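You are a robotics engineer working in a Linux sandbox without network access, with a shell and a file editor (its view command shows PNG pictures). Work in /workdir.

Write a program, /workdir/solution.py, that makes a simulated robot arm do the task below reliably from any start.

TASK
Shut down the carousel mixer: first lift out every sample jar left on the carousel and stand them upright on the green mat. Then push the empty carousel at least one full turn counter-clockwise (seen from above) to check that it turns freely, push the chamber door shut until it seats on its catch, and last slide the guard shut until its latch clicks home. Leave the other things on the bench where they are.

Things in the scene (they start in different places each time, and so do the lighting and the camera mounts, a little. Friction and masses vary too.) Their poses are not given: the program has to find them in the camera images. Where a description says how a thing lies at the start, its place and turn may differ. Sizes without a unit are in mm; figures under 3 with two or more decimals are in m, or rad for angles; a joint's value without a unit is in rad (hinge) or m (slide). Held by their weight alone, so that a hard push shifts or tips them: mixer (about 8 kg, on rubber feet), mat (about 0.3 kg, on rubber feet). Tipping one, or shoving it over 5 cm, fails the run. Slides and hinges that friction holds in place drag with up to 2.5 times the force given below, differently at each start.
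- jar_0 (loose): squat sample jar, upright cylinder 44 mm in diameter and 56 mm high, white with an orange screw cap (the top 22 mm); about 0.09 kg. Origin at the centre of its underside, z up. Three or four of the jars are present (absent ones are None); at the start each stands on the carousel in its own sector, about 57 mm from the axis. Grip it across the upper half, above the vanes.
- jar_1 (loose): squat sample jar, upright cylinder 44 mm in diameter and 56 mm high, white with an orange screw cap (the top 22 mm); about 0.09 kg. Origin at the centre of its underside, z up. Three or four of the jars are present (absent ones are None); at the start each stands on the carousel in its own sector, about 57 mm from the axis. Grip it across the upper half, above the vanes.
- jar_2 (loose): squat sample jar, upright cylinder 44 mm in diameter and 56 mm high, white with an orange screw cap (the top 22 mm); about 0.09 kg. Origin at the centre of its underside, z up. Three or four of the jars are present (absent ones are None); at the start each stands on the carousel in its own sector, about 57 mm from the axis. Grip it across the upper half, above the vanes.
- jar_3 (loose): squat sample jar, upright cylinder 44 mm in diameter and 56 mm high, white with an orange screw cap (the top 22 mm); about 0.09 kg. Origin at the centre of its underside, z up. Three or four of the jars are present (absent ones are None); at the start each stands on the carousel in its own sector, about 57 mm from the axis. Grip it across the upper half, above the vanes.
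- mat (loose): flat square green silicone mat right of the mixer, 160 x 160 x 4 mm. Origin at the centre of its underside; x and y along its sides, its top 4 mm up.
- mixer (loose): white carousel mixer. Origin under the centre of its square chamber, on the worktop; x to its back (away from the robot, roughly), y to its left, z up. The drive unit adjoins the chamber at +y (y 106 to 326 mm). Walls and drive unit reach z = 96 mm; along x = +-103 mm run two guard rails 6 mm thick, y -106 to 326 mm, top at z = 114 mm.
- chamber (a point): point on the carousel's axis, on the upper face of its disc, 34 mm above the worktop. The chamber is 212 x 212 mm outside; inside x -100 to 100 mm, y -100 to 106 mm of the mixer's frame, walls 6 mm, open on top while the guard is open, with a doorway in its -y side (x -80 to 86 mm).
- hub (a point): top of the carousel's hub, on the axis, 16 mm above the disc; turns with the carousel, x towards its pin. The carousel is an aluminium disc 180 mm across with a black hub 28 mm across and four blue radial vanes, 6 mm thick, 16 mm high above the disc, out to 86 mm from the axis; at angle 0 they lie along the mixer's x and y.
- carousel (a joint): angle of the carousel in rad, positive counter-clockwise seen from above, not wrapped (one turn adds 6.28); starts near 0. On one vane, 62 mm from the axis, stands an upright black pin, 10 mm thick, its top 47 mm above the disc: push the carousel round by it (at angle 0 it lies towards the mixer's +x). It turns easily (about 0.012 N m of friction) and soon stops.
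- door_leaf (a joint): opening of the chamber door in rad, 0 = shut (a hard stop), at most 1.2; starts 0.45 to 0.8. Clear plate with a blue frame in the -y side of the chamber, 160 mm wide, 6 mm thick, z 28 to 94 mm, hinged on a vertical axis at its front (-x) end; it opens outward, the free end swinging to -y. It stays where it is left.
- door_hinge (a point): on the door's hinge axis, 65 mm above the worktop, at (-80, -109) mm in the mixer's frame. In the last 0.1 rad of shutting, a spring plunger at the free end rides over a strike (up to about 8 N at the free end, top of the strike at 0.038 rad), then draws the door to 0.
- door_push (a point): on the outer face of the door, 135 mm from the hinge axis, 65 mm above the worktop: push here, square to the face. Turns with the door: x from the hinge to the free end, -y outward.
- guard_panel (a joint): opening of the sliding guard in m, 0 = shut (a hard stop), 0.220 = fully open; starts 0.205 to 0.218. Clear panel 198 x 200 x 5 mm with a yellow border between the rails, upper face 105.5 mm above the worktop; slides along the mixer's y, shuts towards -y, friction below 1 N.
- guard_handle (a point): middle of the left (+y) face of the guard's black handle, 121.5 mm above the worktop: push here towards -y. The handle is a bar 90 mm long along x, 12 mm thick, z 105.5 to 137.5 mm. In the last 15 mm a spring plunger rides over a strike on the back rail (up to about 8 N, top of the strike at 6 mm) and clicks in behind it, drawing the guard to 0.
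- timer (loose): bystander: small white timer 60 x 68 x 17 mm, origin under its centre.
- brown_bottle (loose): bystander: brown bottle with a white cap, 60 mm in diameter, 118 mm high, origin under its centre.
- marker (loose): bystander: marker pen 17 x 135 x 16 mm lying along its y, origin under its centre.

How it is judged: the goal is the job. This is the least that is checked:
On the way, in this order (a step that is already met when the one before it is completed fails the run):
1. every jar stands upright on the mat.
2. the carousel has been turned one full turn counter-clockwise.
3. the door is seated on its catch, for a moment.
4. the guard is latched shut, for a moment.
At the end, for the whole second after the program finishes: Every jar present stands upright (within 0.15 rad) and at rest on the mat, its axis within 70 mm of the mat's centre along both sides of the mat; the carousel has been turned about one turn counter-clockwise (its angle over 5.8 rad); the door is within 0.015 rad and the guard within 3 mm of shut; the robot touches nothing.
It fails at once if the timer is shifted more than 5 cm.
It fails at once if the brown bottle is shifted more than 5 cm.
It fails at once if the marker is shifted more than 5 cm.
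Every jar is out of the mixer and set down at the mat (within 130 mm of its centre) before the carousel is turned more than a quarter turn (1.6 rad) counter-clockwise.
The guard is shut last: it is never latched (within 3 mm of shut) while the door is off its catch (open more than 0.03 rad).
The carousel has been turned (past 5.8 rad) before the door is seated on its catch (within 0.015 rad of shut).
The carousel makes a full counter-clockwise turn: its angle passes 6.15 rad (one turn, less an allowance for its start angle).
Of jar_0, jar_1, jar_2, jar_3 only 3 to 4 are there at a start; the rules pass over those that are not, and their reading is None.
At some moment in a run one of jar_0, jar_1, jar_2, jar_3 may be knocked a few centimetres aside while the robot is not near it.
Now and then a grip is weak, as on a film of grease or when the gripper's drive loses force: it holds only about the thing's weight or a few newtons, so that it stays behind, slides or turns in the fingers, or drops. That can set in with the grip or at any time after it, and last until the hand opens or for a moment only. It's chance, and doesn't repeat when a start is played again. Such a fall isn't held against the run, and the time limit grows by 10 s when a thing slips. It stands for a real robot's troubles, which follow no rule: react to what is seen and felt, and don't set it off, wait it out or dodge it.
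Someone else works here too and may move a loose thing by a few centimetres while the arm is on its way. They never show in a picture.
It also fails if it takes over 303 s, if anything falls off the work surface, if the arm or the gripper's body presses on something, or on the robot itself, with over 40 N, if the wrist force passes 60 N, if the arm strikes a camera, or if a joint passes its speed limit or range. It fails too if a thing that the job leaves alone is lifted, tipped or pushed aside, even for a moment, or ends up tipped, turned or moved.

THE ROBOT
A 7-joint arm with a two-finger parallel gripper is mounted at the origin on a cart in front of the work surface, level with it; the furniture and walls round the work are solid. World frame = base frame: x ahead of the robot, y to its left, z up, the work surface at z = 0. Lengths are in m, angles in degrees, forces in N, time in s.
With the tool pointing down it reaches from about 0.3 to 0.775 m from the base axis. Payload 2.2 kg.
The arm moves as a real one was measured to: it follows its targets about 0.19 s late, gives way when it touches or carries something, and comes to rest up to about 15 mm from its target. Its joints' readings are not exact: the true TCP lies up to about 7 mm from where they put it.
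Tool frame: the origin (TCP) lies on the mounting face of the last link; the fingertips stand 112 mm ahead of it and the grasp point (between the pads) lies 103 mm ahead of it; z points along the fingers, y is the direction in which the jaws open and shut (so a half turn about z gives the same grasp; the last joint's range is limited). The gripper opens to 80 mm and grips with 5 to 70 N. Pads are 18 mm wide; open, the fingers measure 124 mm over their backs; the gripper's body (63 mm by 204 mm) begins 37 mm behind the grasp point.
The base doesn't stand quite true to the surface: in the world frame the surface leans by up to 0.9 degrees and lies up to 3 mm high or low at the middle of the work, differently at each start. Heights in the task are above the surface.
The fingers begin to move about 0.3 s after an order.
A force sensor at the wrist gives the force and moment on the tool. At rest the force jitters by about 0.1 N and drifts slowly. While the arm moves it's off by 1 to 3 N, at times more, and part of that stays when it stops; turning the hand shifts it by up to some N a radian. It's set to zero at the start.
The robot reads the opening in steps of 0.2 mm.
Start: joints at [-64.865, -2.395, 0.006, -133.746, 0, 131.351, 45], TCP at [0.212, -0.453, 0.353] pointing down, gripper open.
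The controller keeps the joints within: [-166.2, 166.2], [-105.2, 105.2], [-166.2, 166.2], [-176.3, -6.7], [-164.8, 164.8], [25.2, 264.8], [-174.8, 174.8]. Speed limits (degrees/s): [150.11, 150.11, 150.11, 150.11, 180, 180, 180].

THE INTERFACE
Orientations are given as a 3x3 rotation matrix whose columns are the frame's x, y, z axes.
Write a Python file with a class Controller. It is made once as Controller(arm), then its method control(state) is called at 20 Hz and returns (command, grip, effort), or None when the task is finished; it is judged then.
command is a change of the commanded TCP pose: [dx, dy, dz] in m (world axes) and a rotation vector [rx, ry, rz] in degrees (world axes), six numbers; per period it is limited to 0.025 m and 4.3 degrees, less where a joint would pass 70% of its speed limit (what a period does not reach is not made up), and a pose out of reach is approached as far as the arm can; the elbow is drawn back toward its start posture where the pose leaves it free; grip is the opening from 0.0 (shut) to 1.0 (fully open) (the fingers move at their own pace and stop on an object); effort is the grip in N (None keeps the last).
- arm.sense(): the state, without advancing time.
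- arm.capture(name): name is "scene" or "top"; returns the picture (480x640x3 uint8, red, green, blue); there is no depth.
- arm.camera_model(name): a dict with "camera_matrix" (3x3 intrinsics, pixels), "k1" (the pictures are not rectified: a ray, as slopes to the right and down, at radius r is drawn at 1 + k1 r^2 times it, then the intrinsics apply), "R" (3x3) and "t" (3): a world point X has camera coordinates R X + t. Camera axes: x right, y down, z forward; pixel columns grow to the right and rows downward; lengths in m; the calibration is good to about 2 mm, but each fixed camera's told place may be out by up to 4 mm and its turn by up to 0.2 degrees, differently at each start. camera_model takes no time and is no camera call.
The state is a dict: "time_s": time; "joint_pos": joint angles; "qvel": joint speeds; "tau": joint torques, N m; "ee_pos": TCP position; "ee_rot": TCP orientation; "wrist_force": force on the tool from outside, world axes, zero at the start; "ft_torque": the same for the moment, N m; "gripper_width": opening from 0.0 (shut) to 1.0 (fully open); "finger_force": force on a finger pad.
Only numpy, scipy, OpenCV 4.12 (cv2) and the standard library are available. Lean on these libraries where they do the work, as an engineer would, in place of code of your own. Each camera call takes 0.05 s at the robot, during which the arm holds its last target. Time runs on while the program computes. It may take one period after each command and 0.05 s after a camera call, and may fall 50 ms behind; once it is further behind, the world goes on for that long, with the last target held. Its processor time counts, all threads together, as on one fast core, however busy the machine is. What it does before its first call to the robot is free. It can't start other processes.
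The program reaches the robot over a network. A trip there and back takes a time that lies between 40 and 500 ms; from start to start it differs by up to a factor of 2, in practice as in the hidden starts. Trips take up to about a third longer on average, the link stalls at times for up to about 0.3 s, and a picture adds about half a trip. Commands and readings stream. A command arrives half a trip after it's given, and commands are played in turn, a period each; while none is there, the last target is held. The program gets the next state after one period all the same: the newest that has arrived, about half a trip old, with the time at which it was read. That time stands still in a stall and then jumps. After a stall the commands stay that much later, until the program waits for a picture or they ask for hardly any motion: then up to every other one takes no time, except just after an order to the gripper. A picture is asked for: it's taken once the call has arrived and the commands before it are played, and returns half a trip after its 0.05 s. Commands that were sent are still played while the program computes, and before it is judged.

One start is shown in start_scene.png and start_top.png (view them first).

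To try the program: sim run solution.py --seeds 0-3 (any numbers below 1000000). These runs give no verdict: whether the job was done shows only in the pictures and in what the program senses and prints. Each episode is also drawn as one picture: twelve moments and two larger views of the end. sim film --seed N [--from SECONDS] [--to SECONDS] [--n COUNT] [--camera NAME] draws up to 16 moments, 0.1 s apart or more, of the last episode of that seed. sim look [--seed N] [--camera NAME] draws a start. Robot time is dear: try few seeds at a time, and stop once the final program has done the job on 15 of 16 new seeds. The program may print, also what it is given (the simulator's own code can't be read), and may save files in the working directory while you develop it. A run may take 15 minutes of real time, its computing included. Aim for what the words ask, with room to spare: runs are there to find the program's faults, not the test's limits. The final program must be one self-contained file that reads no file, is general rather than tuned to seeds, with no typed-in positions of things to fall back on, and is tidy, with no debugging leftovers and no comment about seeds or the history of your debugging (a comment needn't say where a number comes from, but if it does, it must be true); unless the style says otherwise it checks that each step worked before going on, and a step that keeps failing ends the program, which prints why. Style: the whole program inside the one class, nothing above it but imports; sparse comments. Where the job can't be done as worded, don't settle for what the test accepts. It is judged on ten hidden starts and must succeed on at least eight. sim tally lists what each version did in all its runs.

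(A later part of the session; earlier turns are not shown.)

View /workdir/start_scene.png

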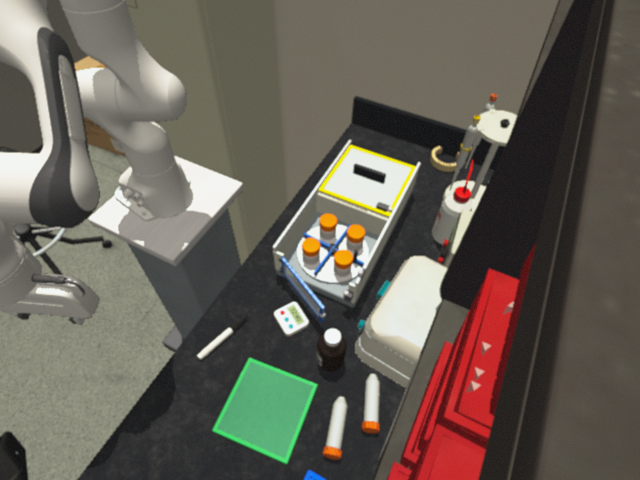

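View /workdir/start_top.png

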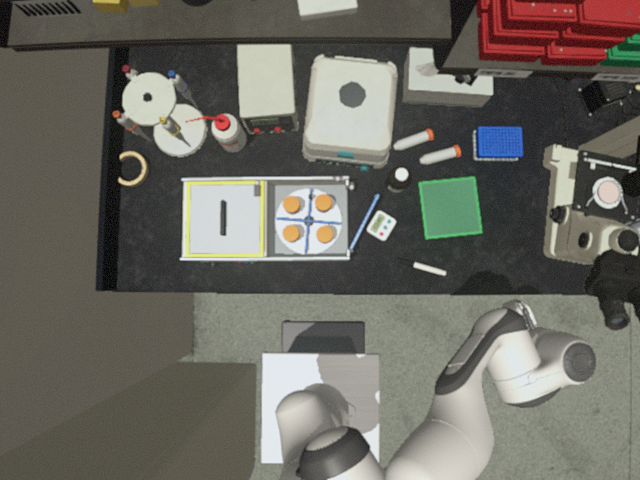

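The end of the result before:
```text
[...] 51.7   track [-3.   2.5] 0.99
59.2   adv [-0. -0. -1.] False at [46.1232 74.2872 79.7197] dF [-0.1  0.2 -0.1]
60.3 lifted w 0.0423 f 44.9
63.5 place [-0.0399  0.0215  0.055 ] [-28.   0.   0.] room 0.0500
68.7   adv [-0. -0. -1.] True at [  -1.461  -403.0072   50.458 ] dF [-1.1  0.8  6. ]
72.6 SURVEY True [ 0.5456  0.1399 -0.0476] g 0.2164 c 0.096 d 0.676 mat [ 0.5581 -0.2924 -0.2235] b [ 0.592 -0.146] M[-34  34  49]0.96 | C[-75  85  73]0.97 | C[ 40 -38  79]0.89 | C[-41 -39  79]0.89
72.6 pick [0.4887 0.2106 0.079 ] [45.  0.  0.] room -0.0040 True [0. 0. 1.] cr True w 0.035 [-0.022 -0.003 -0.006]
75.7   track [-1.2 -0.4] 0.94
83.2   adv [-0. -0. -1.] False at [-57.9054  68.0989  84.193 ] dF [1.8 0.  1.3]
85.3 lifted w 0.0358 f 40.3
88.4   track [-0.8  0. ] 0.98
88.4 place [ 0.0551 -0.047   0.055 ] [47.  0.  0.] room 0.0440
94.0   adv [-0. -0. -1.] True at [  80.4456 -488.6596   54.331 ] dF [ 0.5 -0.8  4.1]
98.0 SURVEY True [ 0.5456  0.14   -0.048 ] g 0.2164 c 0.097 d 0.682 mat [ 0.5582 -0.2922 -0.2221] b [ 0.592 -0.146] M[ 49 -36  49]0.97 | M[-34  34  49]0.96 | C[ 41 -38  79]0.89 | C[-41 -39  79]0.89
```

```bash
cd /workdir; sed -n 1,470p solution.py
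```

```bash
cd /workdir; cat solution.py wrap.txt > dev.py; sim run dev.py --seeds 9-12 | cut -c1-250
```

```text
from collections import Counter, deque
from types import SimpleNamespace

import cv2
import numpy as np
from scipy.ndimage import map_coordinates
from scipy.optimize import least_squares, minimize
from scipy.spatial.transform import Rotation


class Controller:
    """Shuts down the carousel mixer: look, do the next unfinished step, look again.

    Things are located in the top camera's frame, with z above the worktop; touching the
    mixer ties that frame to the arm's. A hand pose is the grasp point and the angles
    (yaw of the jaw axis, lean about the jaw axis, roll). Units are m, rad, N and s.
    """

    DT = 0.05
    LAG = 8                      # periods between a command and its reading
    GRASP, TIP = 0.103, 0.009    # TCP to grasp point, grasp point to fingertips
    PAD = 0.009                  # half width of a finger
    OPEN, SPAN, EFFORT = 0.070, 0.080, 45.0
    EMPTY = 0.025                # fingers closer than this hold no jar
    TRAVEL = 0.195               # grasp point height at which a held jar clears everything
    LOOKOUT = (0.28, -0.19, 0.22)            # hand out of both cameras' way
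    BENCH = (0.31, 0.79, -0.74, 0.58)        # x and y ranges searched
    UP = np.array([0.0, 0.0, 1.0])
    DOWNWARD = np.array([[0.0, 1.0, 0.0], [1.0, 0.0, 0.0], [0.0, 0.0, -1.0]])

    # Modified Denavit-Hartenberg rows (a, d, alpha in quarter turns), joint ranges, joint speeds used.
    LINKS = ((0, 0.333, 0), (0, 0, -1), (0, 0.316, 1), (0.0825, 0, 1), (-0.0825, 0.384, -1), (0, 0, 1), (0.088, 0.107, 1))
    RANGES = np.radians([[-166.2, -105.2, -166.2, -176.3, -164.8, 25.2, -174.8],
                         [166.2, 105.2, 166.2, -6.7, 164.8, 264.8, 174.8]])
    JOINT_SPEEDS = np.radians([75, 75, 75, 80, 80, 80, 90])

    JAR_R, JAR_H, CAP_H = 0.022, 0.056, 0.022
    FLOOR_Z, DISC_Z, VANE_Z, PIN_Z, PIN_R = 0.028, 0.034, 0.050, 0.081, 0.062
    DOOR_Z, PANEL_Z, RAIL_Z, MAT_Z, BOTTLE_Z = 0.094, 0.1055, 0.114, 0.004, 0.118
    HINGE = np.array([-0.080, -0.109, 0.0])

    class Retry(Exception):
        """This attempt at a step went wrong."""

    class Failure(Exception):
        """The job cannot be finished."""

    def __init__(self, arm):
        self.arm = arm
        self.cameras = {name: dict(arm.camera_model(name)) for name in ("top", "scene")}
        self.angles = None
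        self.offset, self.slope = np.zeros(3), np.zeros(2)
        self.opening, self.holding = self.SPAN, False
        self.carousel, self.covered, self.failed_grasps = 0.0, False, []
        self.readings, self.targets = deque(maxlen=4), deque(maxlen=self.LAG + 4)
        self.job = self.run()

    def control(self, state):
        self.state = state
        self.hand = state["ee_pos"] + self.GRASP * state["ee_rot"][:, 2]
        self.fresh = not self.readings or state["time_s"] > self.readings[-1][0]
        if self.fresh:
            self.readings.append((state["time_s"], self.hand, np.array(state["wrist_force"])))
        try:
            next(self.job)
        except StopIteration:
            return None
        except (self.Failure, self.Retry) as reason:
            print(f"Stopped: {reason}")
            return None
        return self.servo(), self.opening / self.SPAN, self.EFFORT

    # ---- the job ----

    def run(self):
        self.take_over()
        self.first_survey()
        full_turn = max(self.carousel, 0.0) + 2 * np.pi
        calibrated, attempts = False, Counter()
        while True:
            astray = [jar for jar in self.jars if not self.on_mat(jar)]
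            if not calibrated:
                name, allowed, step = "locating the mixer by touch", 3, self.calibrate()
            elif astray:
                name, allowed, step = "moving the jars", 11, self.move_jar(astray)
            elif self.carousel < full_turn + 0.1:
                name, allowed, step = "turning the carousel", 5, self.turn_carousel(full_turn + 0.35)
            elif self.door > 0.045:
                name, allowed, step = "shutting the door", 3, self.shut_door(attempts["shutting the door"] > 0)
            elif self.guard > 0.004:
                name, allowed, step = "shutting the guard", 3, self.shut_guard(attempts["shutting the guard"] > 0)
            else:
                print("Done: jars on the mat, carousel turned, door and guard shut.")
                return
            if attempts[name] == allowed:
                raise self.Failure(f"{name} has not worked in {allowed} attempts")
            attempts[name] += 1
            mixer, finished = self.mixer, True
            try:
                yield from step
            except self.Retry as reason:
                self.report(f"{name}: {reason}")
                finished = False
                yield from self.yield_to_contact()
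            yield from self.withdraw()
            yield from self.survey_patiently()
            if not calibrated:
                calibrated = finished and np.linalg.norm((self.mixer - mixer)[:2]) < 0.003

    def calibrate(self):
        """Touch the guard, the rails and the chamber's left wall with the shut fingers."""
        self.opening = 0.0
        self.offset, self.slope = np.zeros(3), np.zeros(2)
        ex, ey = self.rot(self.mixer[2])[:, 0], self.rot(self.mixer[2])[:, 1]

        tops = [self.on_mixer([0.0, 0.145, self.PANEL_Z + self.TIP])]
        yield from self.travel(tops[0], self.upright(self.mixer[2] + np.pi / 2))
        felt = [(yield from self.touch(tops[0], -self.UP, 0.022))]
        self.offset[2] = felt[0][2] - tops[0][2]

        rail = self.on_mixer([-0.100 + self.PAD, 0.030, 0.107 + self.TIP])
        yield from self.travel(rail + 0.022 * ex, self.angles, 0.135)
        self.offset += ex * (((yield from self.touch(rail, -ex, 0.022)) - self.to_arm(rail)) @ ex)

        wall = self.on_mixer([0.0, 0.106 - self.PAD, 0.089 + self.TIP])
        yield from self.travel(wall - 0.020 * ey, self.upright(self.mixer[2]), 0.135)
        self.offset += ey * (((yield from self.touch(wall, ey, 0.020)) - self.to_arm(wall)) @ ey)

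        for x in (-0.103, 0.103):
            tops.append(self.on_mixer([x, -0.045, self.RAIL_Z + self.TIP]))
            yield from self.travel(tops[-1], self.angles, 0.146)
            felt.append((yield from self.touch(tops[-1], -self.UP, 0.015)))
        tops, felt = np.array(tops), np.array(felt)
        plane = np.linalg.solve(np.c_[tops[:, :2], np.ones(3)], felt[:, 2] - tops[:, 2])
        if np.linalg.norm(plane[:2]) > 0.04:
            raise self.Retry("the heights felt do not fit a level mixer")
        self.slope, self.offset[2] = plane[:2], plane[2]

    def move_jar(self, astray):
        plans = [(self.plan_grasp(jar), jar) for jar in astray]
        fallen = [(grasp, jar) for grasp, jar in plans if not jar.upright and grasp.room > 0.004]
        grasp, jar = max(fallen or plans, key=lambda plan: plan[0].merit)
        if grasp.room < -0.012:
            raise self.Failure("a jar lies where there is no room for the hand")
        self.failed_grasps.append(grasp)
        yield from self.pick(jar, grasp)
        self.failed_grasps.pop()
        for last in (False, False, True):
            try:
                yield from self.deliver(jar, grasp, last)
                return
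            except self.Retry as reason:
                if not self.holding:
                    raise
                self.report(reason)
                yield from self.yield_to_contact()
                if not self.holding:
                    return
        raise self.Failure("the held jar cannot be set down on the mat")

    def pick(self, jar, grasp):
        self.opening = grasp.opening
        yield from self.travel(grasp.point, grasp.angles)
        if jar.upright:
            cap, fill = self.track_cap(self.look("scene"), jar.cap)
            if fill > 0.85 and np.linalg.norm(cap - jar.cap) > 0.008:
                raise self.Retry("the jar has been moved")
        goal = self.to_arm(grasp.point)
        above = jar.cap[2] + (0.025 if jar.upright else 0.039)
        if self.in_chamber(jar.cap) and grasp.room < 0.004:
            above = self.RAIL_Z + 0.005
        gap = above + self.TIP - grasp.point[2]
        yield from self.move(goal + gap * self.UP, self.angles, 0.12, limit=10.0)
        yield from self.settle()
        if (yield from self.advance(-self.UP, gap, *((0.014, 8.0) if grasp.room < 0.004 else (0.035, 4.5)))):
            if self.hand[2] - goal[2] > 0.008:
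                raise self.Retry("the hand met something on the way down")
            self.set_target(self.hand)
        else:
            yield from self.settle(0.002, 1.0)
        for last in (False, False, True):
            yield from self.close()
            gripped = abs(self.width() - grasp.width) < (0.004 if jar.upright and not grasp.cramped else 0.009)
            if gripped and (last or self.state["finger_force"] > 0.5 * self.EFFORT):
                self.holding = True
                return
            self.opening = grasp.opening
            yield from self.wait(0.9)
            if not gripped:
                raise self.Retry("the fingers did not close on the jar")
            self.report("the grip feels weak, gripping again")

    def close(self):
        self.opening, wide, widths = 0.0, self.opening, deque(maxlen=4)
        for _ in range(50):
            yield
            if self.fresh:
                widths.append(self.width())
            if len(widths) == 4 and np.ptp(widths) < 0.001 and widths[-1] < wide - 0.004:
                return

    def deliver(self, jar, grasp, last):
        """Carry the held jar past the bottle, look at the mat on the way, and set it down."""
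        others = [other for other in self.jars if other is not jar]
        halt = [min(self.mat[0], self.bottle[0] - 0.085), self.mat[1] + 0.18]
        yield from self.rise(self.TRAVEL, 0.12)
        yield from self.move(self.to_arm([*halt, self.TRAVEL]), self.angles, 0.25)
        self.refresh_mat(others)
        release = self.plan_release(jar, grasp, others)
        yield from self.travel(release.point, release.angles, speed=0.25)
        mat = self.find_mat(self.look("scene"))
        if not last and mat is not None and np.linalg.norm(mat[:2] - self.mat[:2]) > 0.010:
            raise self.Retry("the mat has been moved")
        goal = self.to_arm(release.point)
        yield from self.move(goal + 0.026 * self.UP, self.angles, 0.14, limit=10.0)
        yield from self.settle(0.003, 1.0)
        if (yield from self.advance(-self.UP, 0.042, 0.025, 3.5)) and self.hand[2] - goal[2] > 0.024:
            raise self.Retry("the jar met something on the way down")
        self.set_target(self.hand)
        self.holding, self.opening = False, release.opening
        yield from self.wait(1.0)

    def turn_carousel(self, goal):
        """Push the pin round by less than a turn, so that the next look can count the angle.

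        The hand turns with the carousel, to keep the fingers' flat side square to the pin's
        path, and is rolled inward, to keep its body above the rails.
        """
        start = self.carousel
        wrist = self.wrist_angle(self.mixer[2] + start, self.mixer)
        flips = np.ceil((wrist - 3.05) / np.pi)
        sweep = min(goal - start, 3.4, wrist - flips * np.pi + 2.6)
        least_yaw = self.wrist_angle(2.6, self.mixer)

        def pose(angle, gap=0.0):
            point = self.on_mixer(self.rot(angle) @ [self.PIN_R - 0.004, -0.005 - self.PAD - gap, 0.076])
            yaw = max(self.mixer[2] + angle + flips * np.pi, least_yaw)
            return point, np.array([yaw, 0.0, -0.42 * (-1) ** flips])

        def path(u):
            travelled = u * (sweep + 0.2) - 0.2
            point, angles = pose(start + max(travelled, 0.0), -min(travelled, 0.0) * self.PIN_R)
            return self.to_arm(point), angles

        self.opening = 0.003
        behind, angles = pose(start, 0.2 * self.PIN_R)
        yield from self.travel(behind, angles)
        yield from self.lower(behind, 0.032)
        yield from self.follow(path, (sweep + 0.2) / 0.55, limit=10.0)
        yield from self.wait(0.4)
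        self.carousel += sweep / 2
        yield from self.move(self.to_arm(pose(start + sweep, 0.012)[0]), self.angles, 0.05)

    def shut_door(self, firmly):
        def pusher(opening, standoff):
            return self.on_mixer(self.HINGE + self.rot(-opening) @ [0.140, -0.003 - standoff, 0.076 + self.TIP])

        start, end = self.door, min(self.door, 0.16)
        path = np.array([pusher(angle, 0.036) for angle in np.linspace(start, 0.0, 8)])
        turns = np.radians(np.arange(-90, 90, 15))
        obstacles = self.obstacles(self.jars, path[0], door=False)
        room = [self.clearance(path, (self.mixer[2] + np.pi / 2 + turn, 0, 0), 0.0, obstacles).min()
                for turn in turns]
        turn = turns[np.argmax(np.minimum(room, 0.02) - 0.002 * np.abs(turns))]
        angles = self.upright(self.mixer[2] + np.pi / 2 + turn)
        finger = 0.017 * abs(np.cos(turn)) + self.PAD * abs(np.sin(turn))

        def swing(u):
            return self.to_arm(pusher(start + u * (end - start), 0.036 + u * (finger - 0.036))), angles

        self.opening = 0.0
        yield from self.travel(path[0], angles)
        yield from self.lower(path[0], 0.034)
        yield from self.follow(swing, 0.6 + (start - end) * 0.140 / 0.06, limit=15.0)
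        yield from self.press(pusher(0.0, finger), self.rot(self.mixer[2])[:, 1], firmly)

    def shut_guard(self, firmly):
        def pusher(opening):
            return self.on_mixer([0.0, opening + 0.006 + self.PAD, 0.118 + self.TIP])

        start = pusher(self.guard + 0.018)
        self.opening, self.covered = 0.0, True
        yield from self.travel(start, self.upright(self.mixer[2]))
        yield from self.lower(start, 0.034)
        yield from self.move(self.to_arm(pusher(0.020)), self.angles, 0.07, limit=15.0)
        yield from self.press(pusher(0.0), -self.rot(self.mixer[2])[:, 1], firmly)

    def withdraw(self):
        yield from self.rise(self.TRAVEL, 0.15)
        yaw = np.clip(self.angles[0], self.wrist_angle(2.4, self.LOOKOUT), self.wrist_angle(-2.4, self.LOOKOUT))
        yield from self.fly(np.array(self.LOOKOUT), np.array([yaw, 0.0, 0.0]), 0.35)

    def report(self, message):
        print(f"{self.state['time_s']:.0f} s: {message}")

    # ---- motion ----

    def take_over(self):
        """Make the measured pose the target; also after the arm has left out part of a command."""
        rotation = np.array(self.state["ee_rot"])
        self.sent = (np.array(self.state["ee_pos"]), rotation)
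        yaw = self.wrist_angle(np.radians(self.state["joint_pos"][6]), self.hand) if self.angles is None else self.angles[0]
        self.angles = Rotation.from_matrix(rotation @ self.DOWNWARD.T).as_euler("ZXY")
        self.angles[0] = yaw + self.wrap(self.angles[0] - yaw)
        self.trim, self.trim_turn = np.zeros(3), np.zeros(3)
        self.set_target(self.hand)

    def set_target(self, point):
        self.point = np.array(point)
        self.targets.extend([np.r_[self.point, self.angles]] * self.targets.maxlen)

    def servo(self):
        """Command the target plus an integral trim against the joints' friction."""
        self.targets.append(np.r_[self.point, self.angles])
        due, change = self.targets[3], self.targets[6] - self.targets[0]
        step = np.linalg.norm(change[:3])
        swing = np.abs(change[3:]).max()
        if self.fresh and step < 0.045 and swing < 0.2:
            error = due[:3] - self.hand
            if step > 1e-4:
                error -= change[:3] * (error @ change[:3]) / step ** 2
            self.trim = np.clip(self.trim + 1.6 * self.DT * np.clip(error, -0.006, 0.006), -0.025, 0.025)
        if self.fresh and step < 0.045 and swing < 0.05:
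            turn = Rotation.from_matrix(self.orientation(due[3:]) @ self.state["ee_rot"].T).as_rotvec()
            self.trim_turn = np.clip(self.trim_turn + 1.0 * self.DT * np.clip(turn, -0.02, 0.02), -0.04, 0.04)
        rotation = Rotation.from_rotvec(self.trim_turn).as_matrix() @ self.orientation(self.angles)
        tcp = self.point + self.trim - self.GRASP * rotation[:, 2]
        shift, turn = tcp - self.sent[0], Rotation.from_matrix(rotation @ self.sent[1].T).as_rotvec(degrees=True)
        shift *= 0.024 / max(np.linalg.norm(shift), 0.024)
        turn *= 4.2 / max(np.linalg.norm(turn), 4.2)
        self.sent = (self.sent[0] + shift, Rotation.from_rotvec(turn, degrees=True).as_matrix() @ self.sent[1])
        return np.r_[shift, turn]

    def tick(self):
        yield
        if self.holding and self.width() < self.EMPTY:
            self.holding = False
            raise self.Retry("the jar slipped out of the fingers")

    def wait(self, seconds):
        for _ in range(round(seconds / self.DT)):
            yield from self.tick()

    def follow(self, path, seconds, limit=18.0):
        """Run along path(0..1) with ramped speed; give up if the wrist force changes by the limit."""
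        count = max(int(np.ceil(seconds / self.DT)), 1)
        ramp = np.hanning(11)[1:-1]
        progress = np.cumsum(np.convolve(np.ones(count), ramp))
        rest = self.force()
        for u in progress / progress[-1]:
            self.point, self.angles = path(u)
            yield from self.tick()
            rest = rest + 0.02 * (self.force() - rest)     # the sensor drifts as the hand turns
            self.check_force(rest, limit)

    def check_force(self, rest, limit):
        if np.linalg.norm(self.force() - rest) > limit:
            raise self.Retry("the hand met unexpected resistance")

    def move(self, point, angles, speed, limit=18.0):
        """A straight move, slowed wherever a joint would have to hurry."""
        origin, heading = self.point, self.angles
        seconds = max(np.linalg.norm(point - origin) / speed, np.linalg.norm(angles - heading) / 1.1, self.DT)
        shares = np.linspace(0, 1, 5 + int(8 * seconds))
        joints = self.joint_path(point, angles, shares)
        needed = (np.abs(np.diff(joints, axis=0)) / self.JOINT_SPEEDS).max(1)
        times = np.r_[0, np.cumsum(np.maximum(needed, seconds * shares[1]))]

        def path(u):
            share = np.interp(u * times[-1], times, shares)
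            return origin + share * (point - origin), heading + share * (angles - heading)

        yield from self.follow(path, times[-1], limit)

    def fly(self, point, angles, speed):
        """Move through free space and make sure that the hand has arrived."""
        for _ in range(3):
            rest = self.force()
            yield from self.move(point, angles, speed)
            yield from self.wait(0.2)
            for _ in range(30):
                turn = Rotation.from_matrix(self.state["ee_rot"] @ self.orientation(angles).T).magnitude()
                if np.linalg.norm(self.hand - point) < 0.014 and turn < 0.06:
                    return
                yield from self.tick()
                self.check_force(rest, 14.0)
            self.take_over()
            speed /= 2
        raise self.Retry("the arm does not reach its target")

    def rise(self, height, speed):
        climb = height + self.to_arm([*self.point[:2], 0.0])[2] - self.point[2]
        if climb > 0.003:
            yield from self.move(self.point + climb * self.UP, self.angles, speed)

    def travel(self, point, angles, height=TRAVEL, speed=0.35):
        yield from self.rise(height, 0.12)
        yield from self.fly(self.to_arm([point[0], point[1], height]), angles, speed)

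    def settle(self, tolerance=0.0015, timeout=2.0):
        rest = self.force()
        for count in range(self.LAG + round(timeout / self.DT)):
            if count >= self.LAG and np.linalg.norm(self.hand - self.point) < tolerance:
                return
            yield from self.tick()
            self.check_force(rest, 12.0)
        if np.linalg.norm(self.hand - self.point) > 0.012:
            raise self.Retry("the hand does not settle on its target")

    def advance(self, direction, distance, speed, threshold):
        """Creep until the hand is held up by more than the threshold force; tell whether it was."""
        origin, rest = self.point, self.force()
        for count in range(1, int(distance / speed / self.DT) + self.LAG):
            self.point = origin + direction * min(count * speed * self.DT, distance)
            yield from self.tick()
            (then, before, _), (now, here, _) = self.readings[0], self.readings[-1]
            stalled = (here - before) @ direction < 0.4 * speed * (now - then)
            resistance = (rest - self.force()) @ direction
            if resistance > threshold + (0.0 if stalled else 6.0):
                return True
        return False

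    def touch(self, expected, direction, margin):
        """Feel for a surface near the expected point and return the grasp point at contact."""
        start = self.to_arm(expected) - margin * direction
        yield from self.move(start, self.angles, 0.12, limit=10.0)
        yield from self.settle(0.003, 1.0)
        if not (yield from self.advance(direction, 2 * margin + 0.01, 0.022, 4.0)):
            raise self.Retry("nothing was felt where the mixer is seen")
        contact = self.hand
        yield from self.move(contact - 0.008 * direction, self.angles, 0.08)
        return contact

    def lower(self, point, gap):
        yield from self.move(self.to_arm(point) + gap * self.UP, self.angles, 0.14, limit=10.0)
        yield from self.settle(0.002)
        if (yield from self.advance(-self.UP, gap, 0.035, 4.5)):
            raise self.Retry("the hand met something on the way down")
        yield from self.settle(0.002, 0.6)

    def press(self, home, direction, firmly):
        """Push over a catch until the stop behind it is felt, then back off."""
        yield from self.wait(0.3)
        home, rest = self.to_arm(home), self.force()
        for _ in range(110):
            self.point = self.point + direction * 0.025 * self.DT
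            yield
            arrived = (home - self.hand) @ direction < 0.004 and not firmly
            if (rest - self.force()) @ direction > (12.0 if arrived else 34.0):
                break
        else:
            raise self.Retry("the stop was not felt")
        yield from self.move(self.hand - 0.015 * direction, self.angles, 0.09, limit=45.0)
        yield from self.wait(0.2)

    def yield_to_contact(self):
        held, self.holding = self.holding, False
        yield from self.wait(0.4)
        self.set_target(self.hand)
        self.trim = np.zeros(3)
        yield from self.wait(0.4)
        self.holding = held and self.width() > self.EMPTY

    def width(self):
        return self.state["gripper_width"] * self.SPAN

    def force(self):
        return np.mean([reading[2] for reading in self.readings][-2:], axis=0)

    # ---- geometry and planning ----
```

```text
seed 9: ran (191.18 s, 1.94 s of it while the program computed)
  peaks (forces smoothed over 0.04 s; joint_speed as a share of its limit): {'wrist_N': 19.13, 'joint_speed': 0.5}; upsets: ['jar_3 knocked at 42.9 s', 'mat was moved 22 mm at 44.6 s']
  printed:
    /workdir/logs/016
    45 s: the mat has been moved
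    Done: jars on the mat, carousel turned, door and guard shut.
    /workdir/logs/016 189.1 SURVEY True [0.5086 0.064  0.0295] g 0.0005 c 6.475 d 0.004 mat [ 0.515 -0.408  0.   ] b [ 0.637 -0.218] M[ 41 -33  49]0.97 | M[-31 -33  49]0.97 | M[39 39 49]0.97 | M[-32  38  49]0.97
seed 10: ran (183.25 s, 2.07 s of it while the program computed)
  peaks (forces smoothed over 0.04 s; joint_speed as a share of its limit): {'wrist_N': 18.08, 'joint_speed': 0.5}; upsets: ['jar_1 knocked at 30.6 s']
  printed:
    /workdir/logs/015
    Done: jars on the mat, carousel turned, door and guard shut.
    /workdir/logs/015 181.2 SURVEY True [ 0.5297  0.126  -0.0952] g -0.0005 c 6.568 d 0.016 mat [ 0.5481 -0.3076  0.1651] b [ 0.565 -0.152] M[ 41 -34  49]0.98 | M[-32 -34  49]0.97 | M[-31  39  49]0.98
seed 11: ran (201.47 s, 1.84 s of it while the program computed)
  peaks (forces smoothed over 0.04 s; joint_speed as a share of its limit): {'wrist_N': 19.94, 'joint_speed': 0.5}; upsets: ['jar_2 knocked at 30.3 s']
  printed:
    /workdir/logs/014
    Done: jars on the mat, carousel turned, door and guard shut.
    /workdir/logs/014 199.6 SURVEY True [ 0.5075  0.1354 -0.1146] g 0.0010 c 6.582 d 0.002 mat [ 0.5251 -0.2938 -0.0624] b [ 0.541 -0.155] M[ 41 -33  49]0.97 | M[-32 -33  49]0.98 | M[41 39 49]0.98 | M[-45  39  49]0.98
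seed 12: ran (169.78 s, 3.2 s of it while the program computed)
  peaks (forces smoothed over 0.04 s; joint_speed as a share of its limit): {'wrist_N': 20.22, 'joint_speed': 0.49}; upsets: ['jar_0 knocked at 21.9 s']
  printed:
    /workdir/logs/013
    Done: jars on the mat, carousel turned, door and guard shut.
    /workdir/logs/013 168.0 SURVEY True [ 0.5148  0.109  -0.0862] g 0.0000 c 6.404 d 0.014 mat [ 0.5267 -0.3592 -0.245 ] b [ 0.589 -0.221] M[ 39 -32  49]0.96 | M[-34 -33  49]0.97 | M[-32  40  49]0.96
seed 9 drawn, picture: /workdir/pics/film_35_9.png
seed 10 drawn, picture: /workdir/pics/film_35_10.png
seed 11 drawn, picture: /workdir/pics/film_35_11.png
seed 12 drawn, picture: /workdir/pics/film_35_12.png
4 run
```

```bash
cd /workdir; cat > by.py <<'E'
import pickle,sys,numpy as np,cv2
rows=[]
for f in sys.argv[1:]:
    d=pickle.load(open(f'logs/{f}.pkl','rb'));P=[p[2] for p in d['pics'] if p[1]=='scene']
    g=[cv2.GaussianBlur(x,(0,0),.7)[150:480,170:450].astype(float) for x in (P[0],P[-1])]
    g[1]*=np.median(g[0])/np.median(g[1])
    rows.append(np.clip(128+2*(g[1]-g[0]),0,255).astype(np.uint8))
while len(rows)%5: rows.append(rows[0]*0)
cv2.imwrite('m.png',cv2.resize(np.vstack([np.hstack(rows[i:i+5]) for i in range(0,len(rows),5)])[...,::-1],None,fx=1.4,fy=1.4))
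E
python3 by.py 001 002 007 009 010 013 014 015 016 006; tail -n +13 logs/014.txt | cut -c1-200; tail -n +13 logs/015.txt | grep -E "SURVEY|pick" | cut -c1-230
```

View /workdir/m.png

View /workdir/pics/film_35_11.png

```text
32.1 SURVEY True [ 0.5073  0.1355 -0.1158] g 0.2060 c -0.066 d 0.768 mat [ 0.5248 -0.2941 -0.0644] b [ 0.541 -0.155] C[ 42 -41  79]0.97 | C[41 43 79]0.97 | C[-38  42  79]0.96 | C[-30 -25  79]0.94
32.1 pick [0.4745 0.114  0.083 ] [22.  0.  0.] room 0.0112 True [0. 0. 1.] cr False w 0.044 [ 0.     0.    -0.004]
34.3   track [0.5 1. ] 0.97
38.7   adv [-0. -0. -1.] False at [-30.8613 -25.4947  82.5422] dF [ 0.2 -0.3 -0.1]
39.9 lifted w 0.0430 f 45.0
42.6 place [-0.036 -0.036  0.053] [26.  0.  0.] room 0.0500
47.8   adv [-0. -0. -1.] True at [  34.7249 -463.1804   53.6977] dF [-0.9  0.8  4.5]
51.5 SURVEY True [ 0.5074  0.135  -0.1154] g 0.2065 c -0.062 d 0.768 mat [ 0.5248 -0.2939 -0.0666] b [ 0.541 -0.155] M[-32 -33  49]0.98 | C[ 41 -40  79]0.96 | C[41 44 79]0.97 | C[-38  43  79]0.96
51.5 pick [0.4746 0.1819 0.083 ] [38.  0.  0.] room 0.0101 True [0. 0. 1.] cr False w 0.044 [ 0.     0.    -0.004]
54.0   track [ 0.2 -0.6] 0.97
58.8   adv [-0. -0. -1.] False at [-40.7725  41.6133  83.7173] dF [ 0.4 -0.3 -0.3]
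60.4 lifted w 0.0430 f 45.0
63.4   track [-0.2  1.4] 0.99
63.4 place [0.036 0.036 0.053] [41.  0.  0.] room 0.0176
68.3   adv [-0. -0. -1.] True at [ 102.4216 -386.8332   54.3522] dF [-0.5  0.5  3.9]
72.1 SURVEY True [ 0.5075  0.1349 -0.1152] g 0.2066 c -0.057 d 0.774 mat [ 0.5249 -0.2939 -0.0624] b [ 0.541 -0.155] M[-32 -33  49]0.98 | M[41 39 49]0.98 | C[ 41 -40  79]0.96 | C[41 44 79]0.97
72.1 pick [0.5532 0.1736 0.087 ] [45.  0.  0.] room 0.0100 True [0. 0. 1.] cr False w 0.044 [ 0.     0.    -0.008]
74.6   track [ 0.3 -0.3] 0.97
79.4   adv [-0. -0. -1.] False at [38.4484 42.6448 88.474 ] dF [-0.3  0.1 -0.2]
81.3 lifted w 0.0428 f 45.0
84.3   track [-0.3  1.5] 0.99
84.3   track [-1.4  1.5] 0.98
84.3 place [ 0.036 -0.036  0.057] [41.  0.  0.] room 0.0144
89.4   adv [-0. -0. -1.] True at [ 106.5162 -459.1453   58.4359] dF [-0.6  0.4  4.1]
93.3 SURVEY True [ 0.5074  0.1349 -0.1152] g 0.2066 c -0.057 d 0.780 mat [ 0.525  -0.2939 -0.0605] b [ 0.541 -0.155] M[ 41 -33  49]0.97 | M[-32 -33  49]0.98 | M[41 39 49]0.98 | C[ 41 -40  79]0.96
93.3 pick [0.5438 0.0903 0.087 ] [-68.   0.   0.] room 0.0120 True [0. 0. 1.] cr False w 0.044 [ 0.     0.    -0.008]
96.3   track [-0.4 -0. ] 0.95
101.0   adv [-0. -0. -1.] False at [ 38.8627 -40.6847  88.128 ] dF [-0.  -0.  -0.1]
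102.8 lifted w 0.0428 f 45.0
105.5   track [-0.8  1.6] 0.99
105.5   track [-0.6  1.5] 0.99
105.5   track [-1.4  1.5] 0.98
105.5 place [-0.048  0.036  0.057] [-33.   0.   0.] room 0.0154
110.2   adv [-0. -0. -1.] True at [  19.1296 -390.5747   58.5999] dF [-0.9  0.1  3.5]
113.8 SURVEY True [ 0.5072  0.1346 -0.116 ] g 0.2070 c -0.066 d 0.770 mat [ 0.5249 -0.2939 -0.0624] b [ 0.541 -0.155] M[ 42 -33  49]0.97 | M[-32 -33  49]0.98 | M[41 39 49]0.98 | M[-44  39  49]0.98
120.4   adv [-0. -0. -1.] False at [ 54.8418 -30.1864  77.2089] dF [-0.3  0.  -0.1]
131.7 SURVEY True [ 0.5073  0.1346 -0.1154] g 0.2069 c 3.208 d 0.762 mat [ 0.5249 -0.2937 -0.0605] b [ 0.541 -0.152] M[ 42 -33  49]0.97 | M[-32 -33  49]0.98 | M[41 39 49]0.98 | M[-44  39  49]0.98
138.5   adv [-0. -0. -1.] False at [-58.9117  22.9505  81.8643] dF [ 0.1 -0.4 -0.1]
150.8 SURVEY True [ 0.5071  0.1345 -0.1162] g 0.2071 c 6.369 d 0.768 mat [ 0.5251 -0.2938 -0.0624] b [ 0.541 -0.155] M[ 41 -33  49]0.98 | M[-32 -33  49]0.98 | M[41 39 49]0.98 | M[-45  39  49]0.98
160.5   adv [-0. -0. -1.] False at [ 54.0644 -23.5162  81.699 ] dF [-0.5  0.9 -0.1]
166.9 SURVEY True [ 0.5072  0.1345 -0.116 ] g 0.2070 c 6.582 d 0.760 mat [ 0.525  -0.2938 -0.0624] b [ 0.541 -0.155] M[ 41 -33  49]0.97 | M[-32 -33  49]0.98 | M[41 39 49]0.98 | M[-45  39  49]0.98
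172.7   adv [-0. -0. -1.] False at [  -6.7498 -233.7527   85.2589] dF [ 0.  -0.2 -0.4]
182.4 SURVEY True [ 0.5075  0.1354 -0.1146] g 0.2071 c 6.582 d -0.006 mat [ 0.5251 -0.2938 -0.0624] b [ 0.541 -0.155] M[ 41 -33  49]0.97 | M[-32 -33  49]0.98 | M[41 39 49]0.98 | M[-45  39  49]0.98
188.8   adv [-0. -0. -1.] False at [  1.9388 241.9021 127.1721] dF [ 0.  -0.1 -0.2]
199.6 SURVEY True [ 0.5075  0.1354 -0.1146] g 0.0010 c 6.582 d 0.002 mat [ 0.5251 -0.2938 -0.0624] b [ 0.541 -0.155] M[ 41 -33  49]0.97 | M[-32 -33  49]0.98 | M[41 39 49]0.98 | M[-45  39  49]0.98
32.6 SURVEY True [ 0.5298  0.1256 -0.095 ] g 0.2168 c -0.014 d 0.514 mat [ 0.5483 -0.3076  0.1651] b [ 0.565 -0.152] C[ 43 -40  79]0.91 | C[39 41 79]0.91 | C[-26  36  79]0.91
32.6 pick [0.507  0.1641 0.078 ] [-82.   0.   0.] room 0.0105 True [0. 0. 1.] cr False w 0.044 [0.    0.    0.001]
54.3 SURVEY True [ 0.5297  0.1255 -0.0952] g 0.2169 c -0.105 d 0.512 mat [ 0.5484 -0.3076  0.1614] b [ 0.565 -0.152] M[-33 -34  49]0.97 | C[ 40 -44  79]0.91 | C[43 37 79]0.92
54.3 pick [0.565 0.078 0.087] [-68.   0.   0.] room 0.0102 True [0. 0. 1.] cr False w 0.044 [ 0.     0.    -0.008]
75.5 SURVEY True [ 0.5296  0.1255 -0.0957] g 0.2169 c -0.104 d 0.510 mat [ 0.5484 -0.3074  0.1651] b [ 0.565 -0.152] M[ 40 -34  49]0.98 | M[-33 -34  49]0.97 | C[43 37 79]0.92
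75.5 pick [0.5763 0.1586 0.085 ] [-112.    0.    0.] room 0.0100 True [0. 0. 1.] cr False w 0.044 [ 0.     0.    -0.006]
96.8 SURVEY True [ 0.5297  0.1256 -0.0956] g 0.2168 c -0.106 d 0.502 mat [ 0.5482 -0.3075  0.1651] b [ 0.565 -0.152] M[ 41 -34  49]0.98 | M[-33 -34  49]0.97 | M[-31  39  49]0.98
113.6 SURVEY True [ 0.5295  0.1255 -0.0961] g 0.2169 c 3.156 d 0.498 mat [ 0.5481 -0.3075  0.1651] b [ 0.565 -0.152] M[ 41 -34  49]0.98 | M[-33 -34  49]0.97 | M[-31  39  49]0.98
132.5 SURVEY True [ 0.5295  0.1256 -0.0963] g 0.2169 c 6.330 d 0.500 mat [ 0.5485 -0.3078  0.1651] b [ 0.565 -0.152] M[ 40 -34  49]0.98 | M[-33 -34  49]0.97 | M[-31  39  49]0.98
148.8 SURVEY True [ 0.5296  0.1256 -0.096 ] g 0.2168 c 6.570 d 0.498 mat [ 0.5483 -0.3076  0.1651] b [ 0.565 -0.152] M[ 41 -34  49]0.98 | M[-33 -34  49]0.97 | M[-31  39  49]0.98
163.9 SURVEY True [ 0.5297  0.126  -0.0952] g 0.2167 c 6.568 d 0.012 mat [ 0.5481 -0.3073  0.1651] b [ 0.565 -0.152] M[ 41 -34  49]0.98 | M[-33 -34  49]0.97 | M[-31  39  49]0.98
181.2 SURVEY True [ 0.5297  0.126  -0.0952] g -0.0005 c 6.568 d 0.016 mat [ 0.5481 -0.3076  0.1651] b [ 0.565 -0.152] M[ 41 -34  49]0.98 | M[-32 -34  49]0.97 | M[-31  39  49]0.98
```

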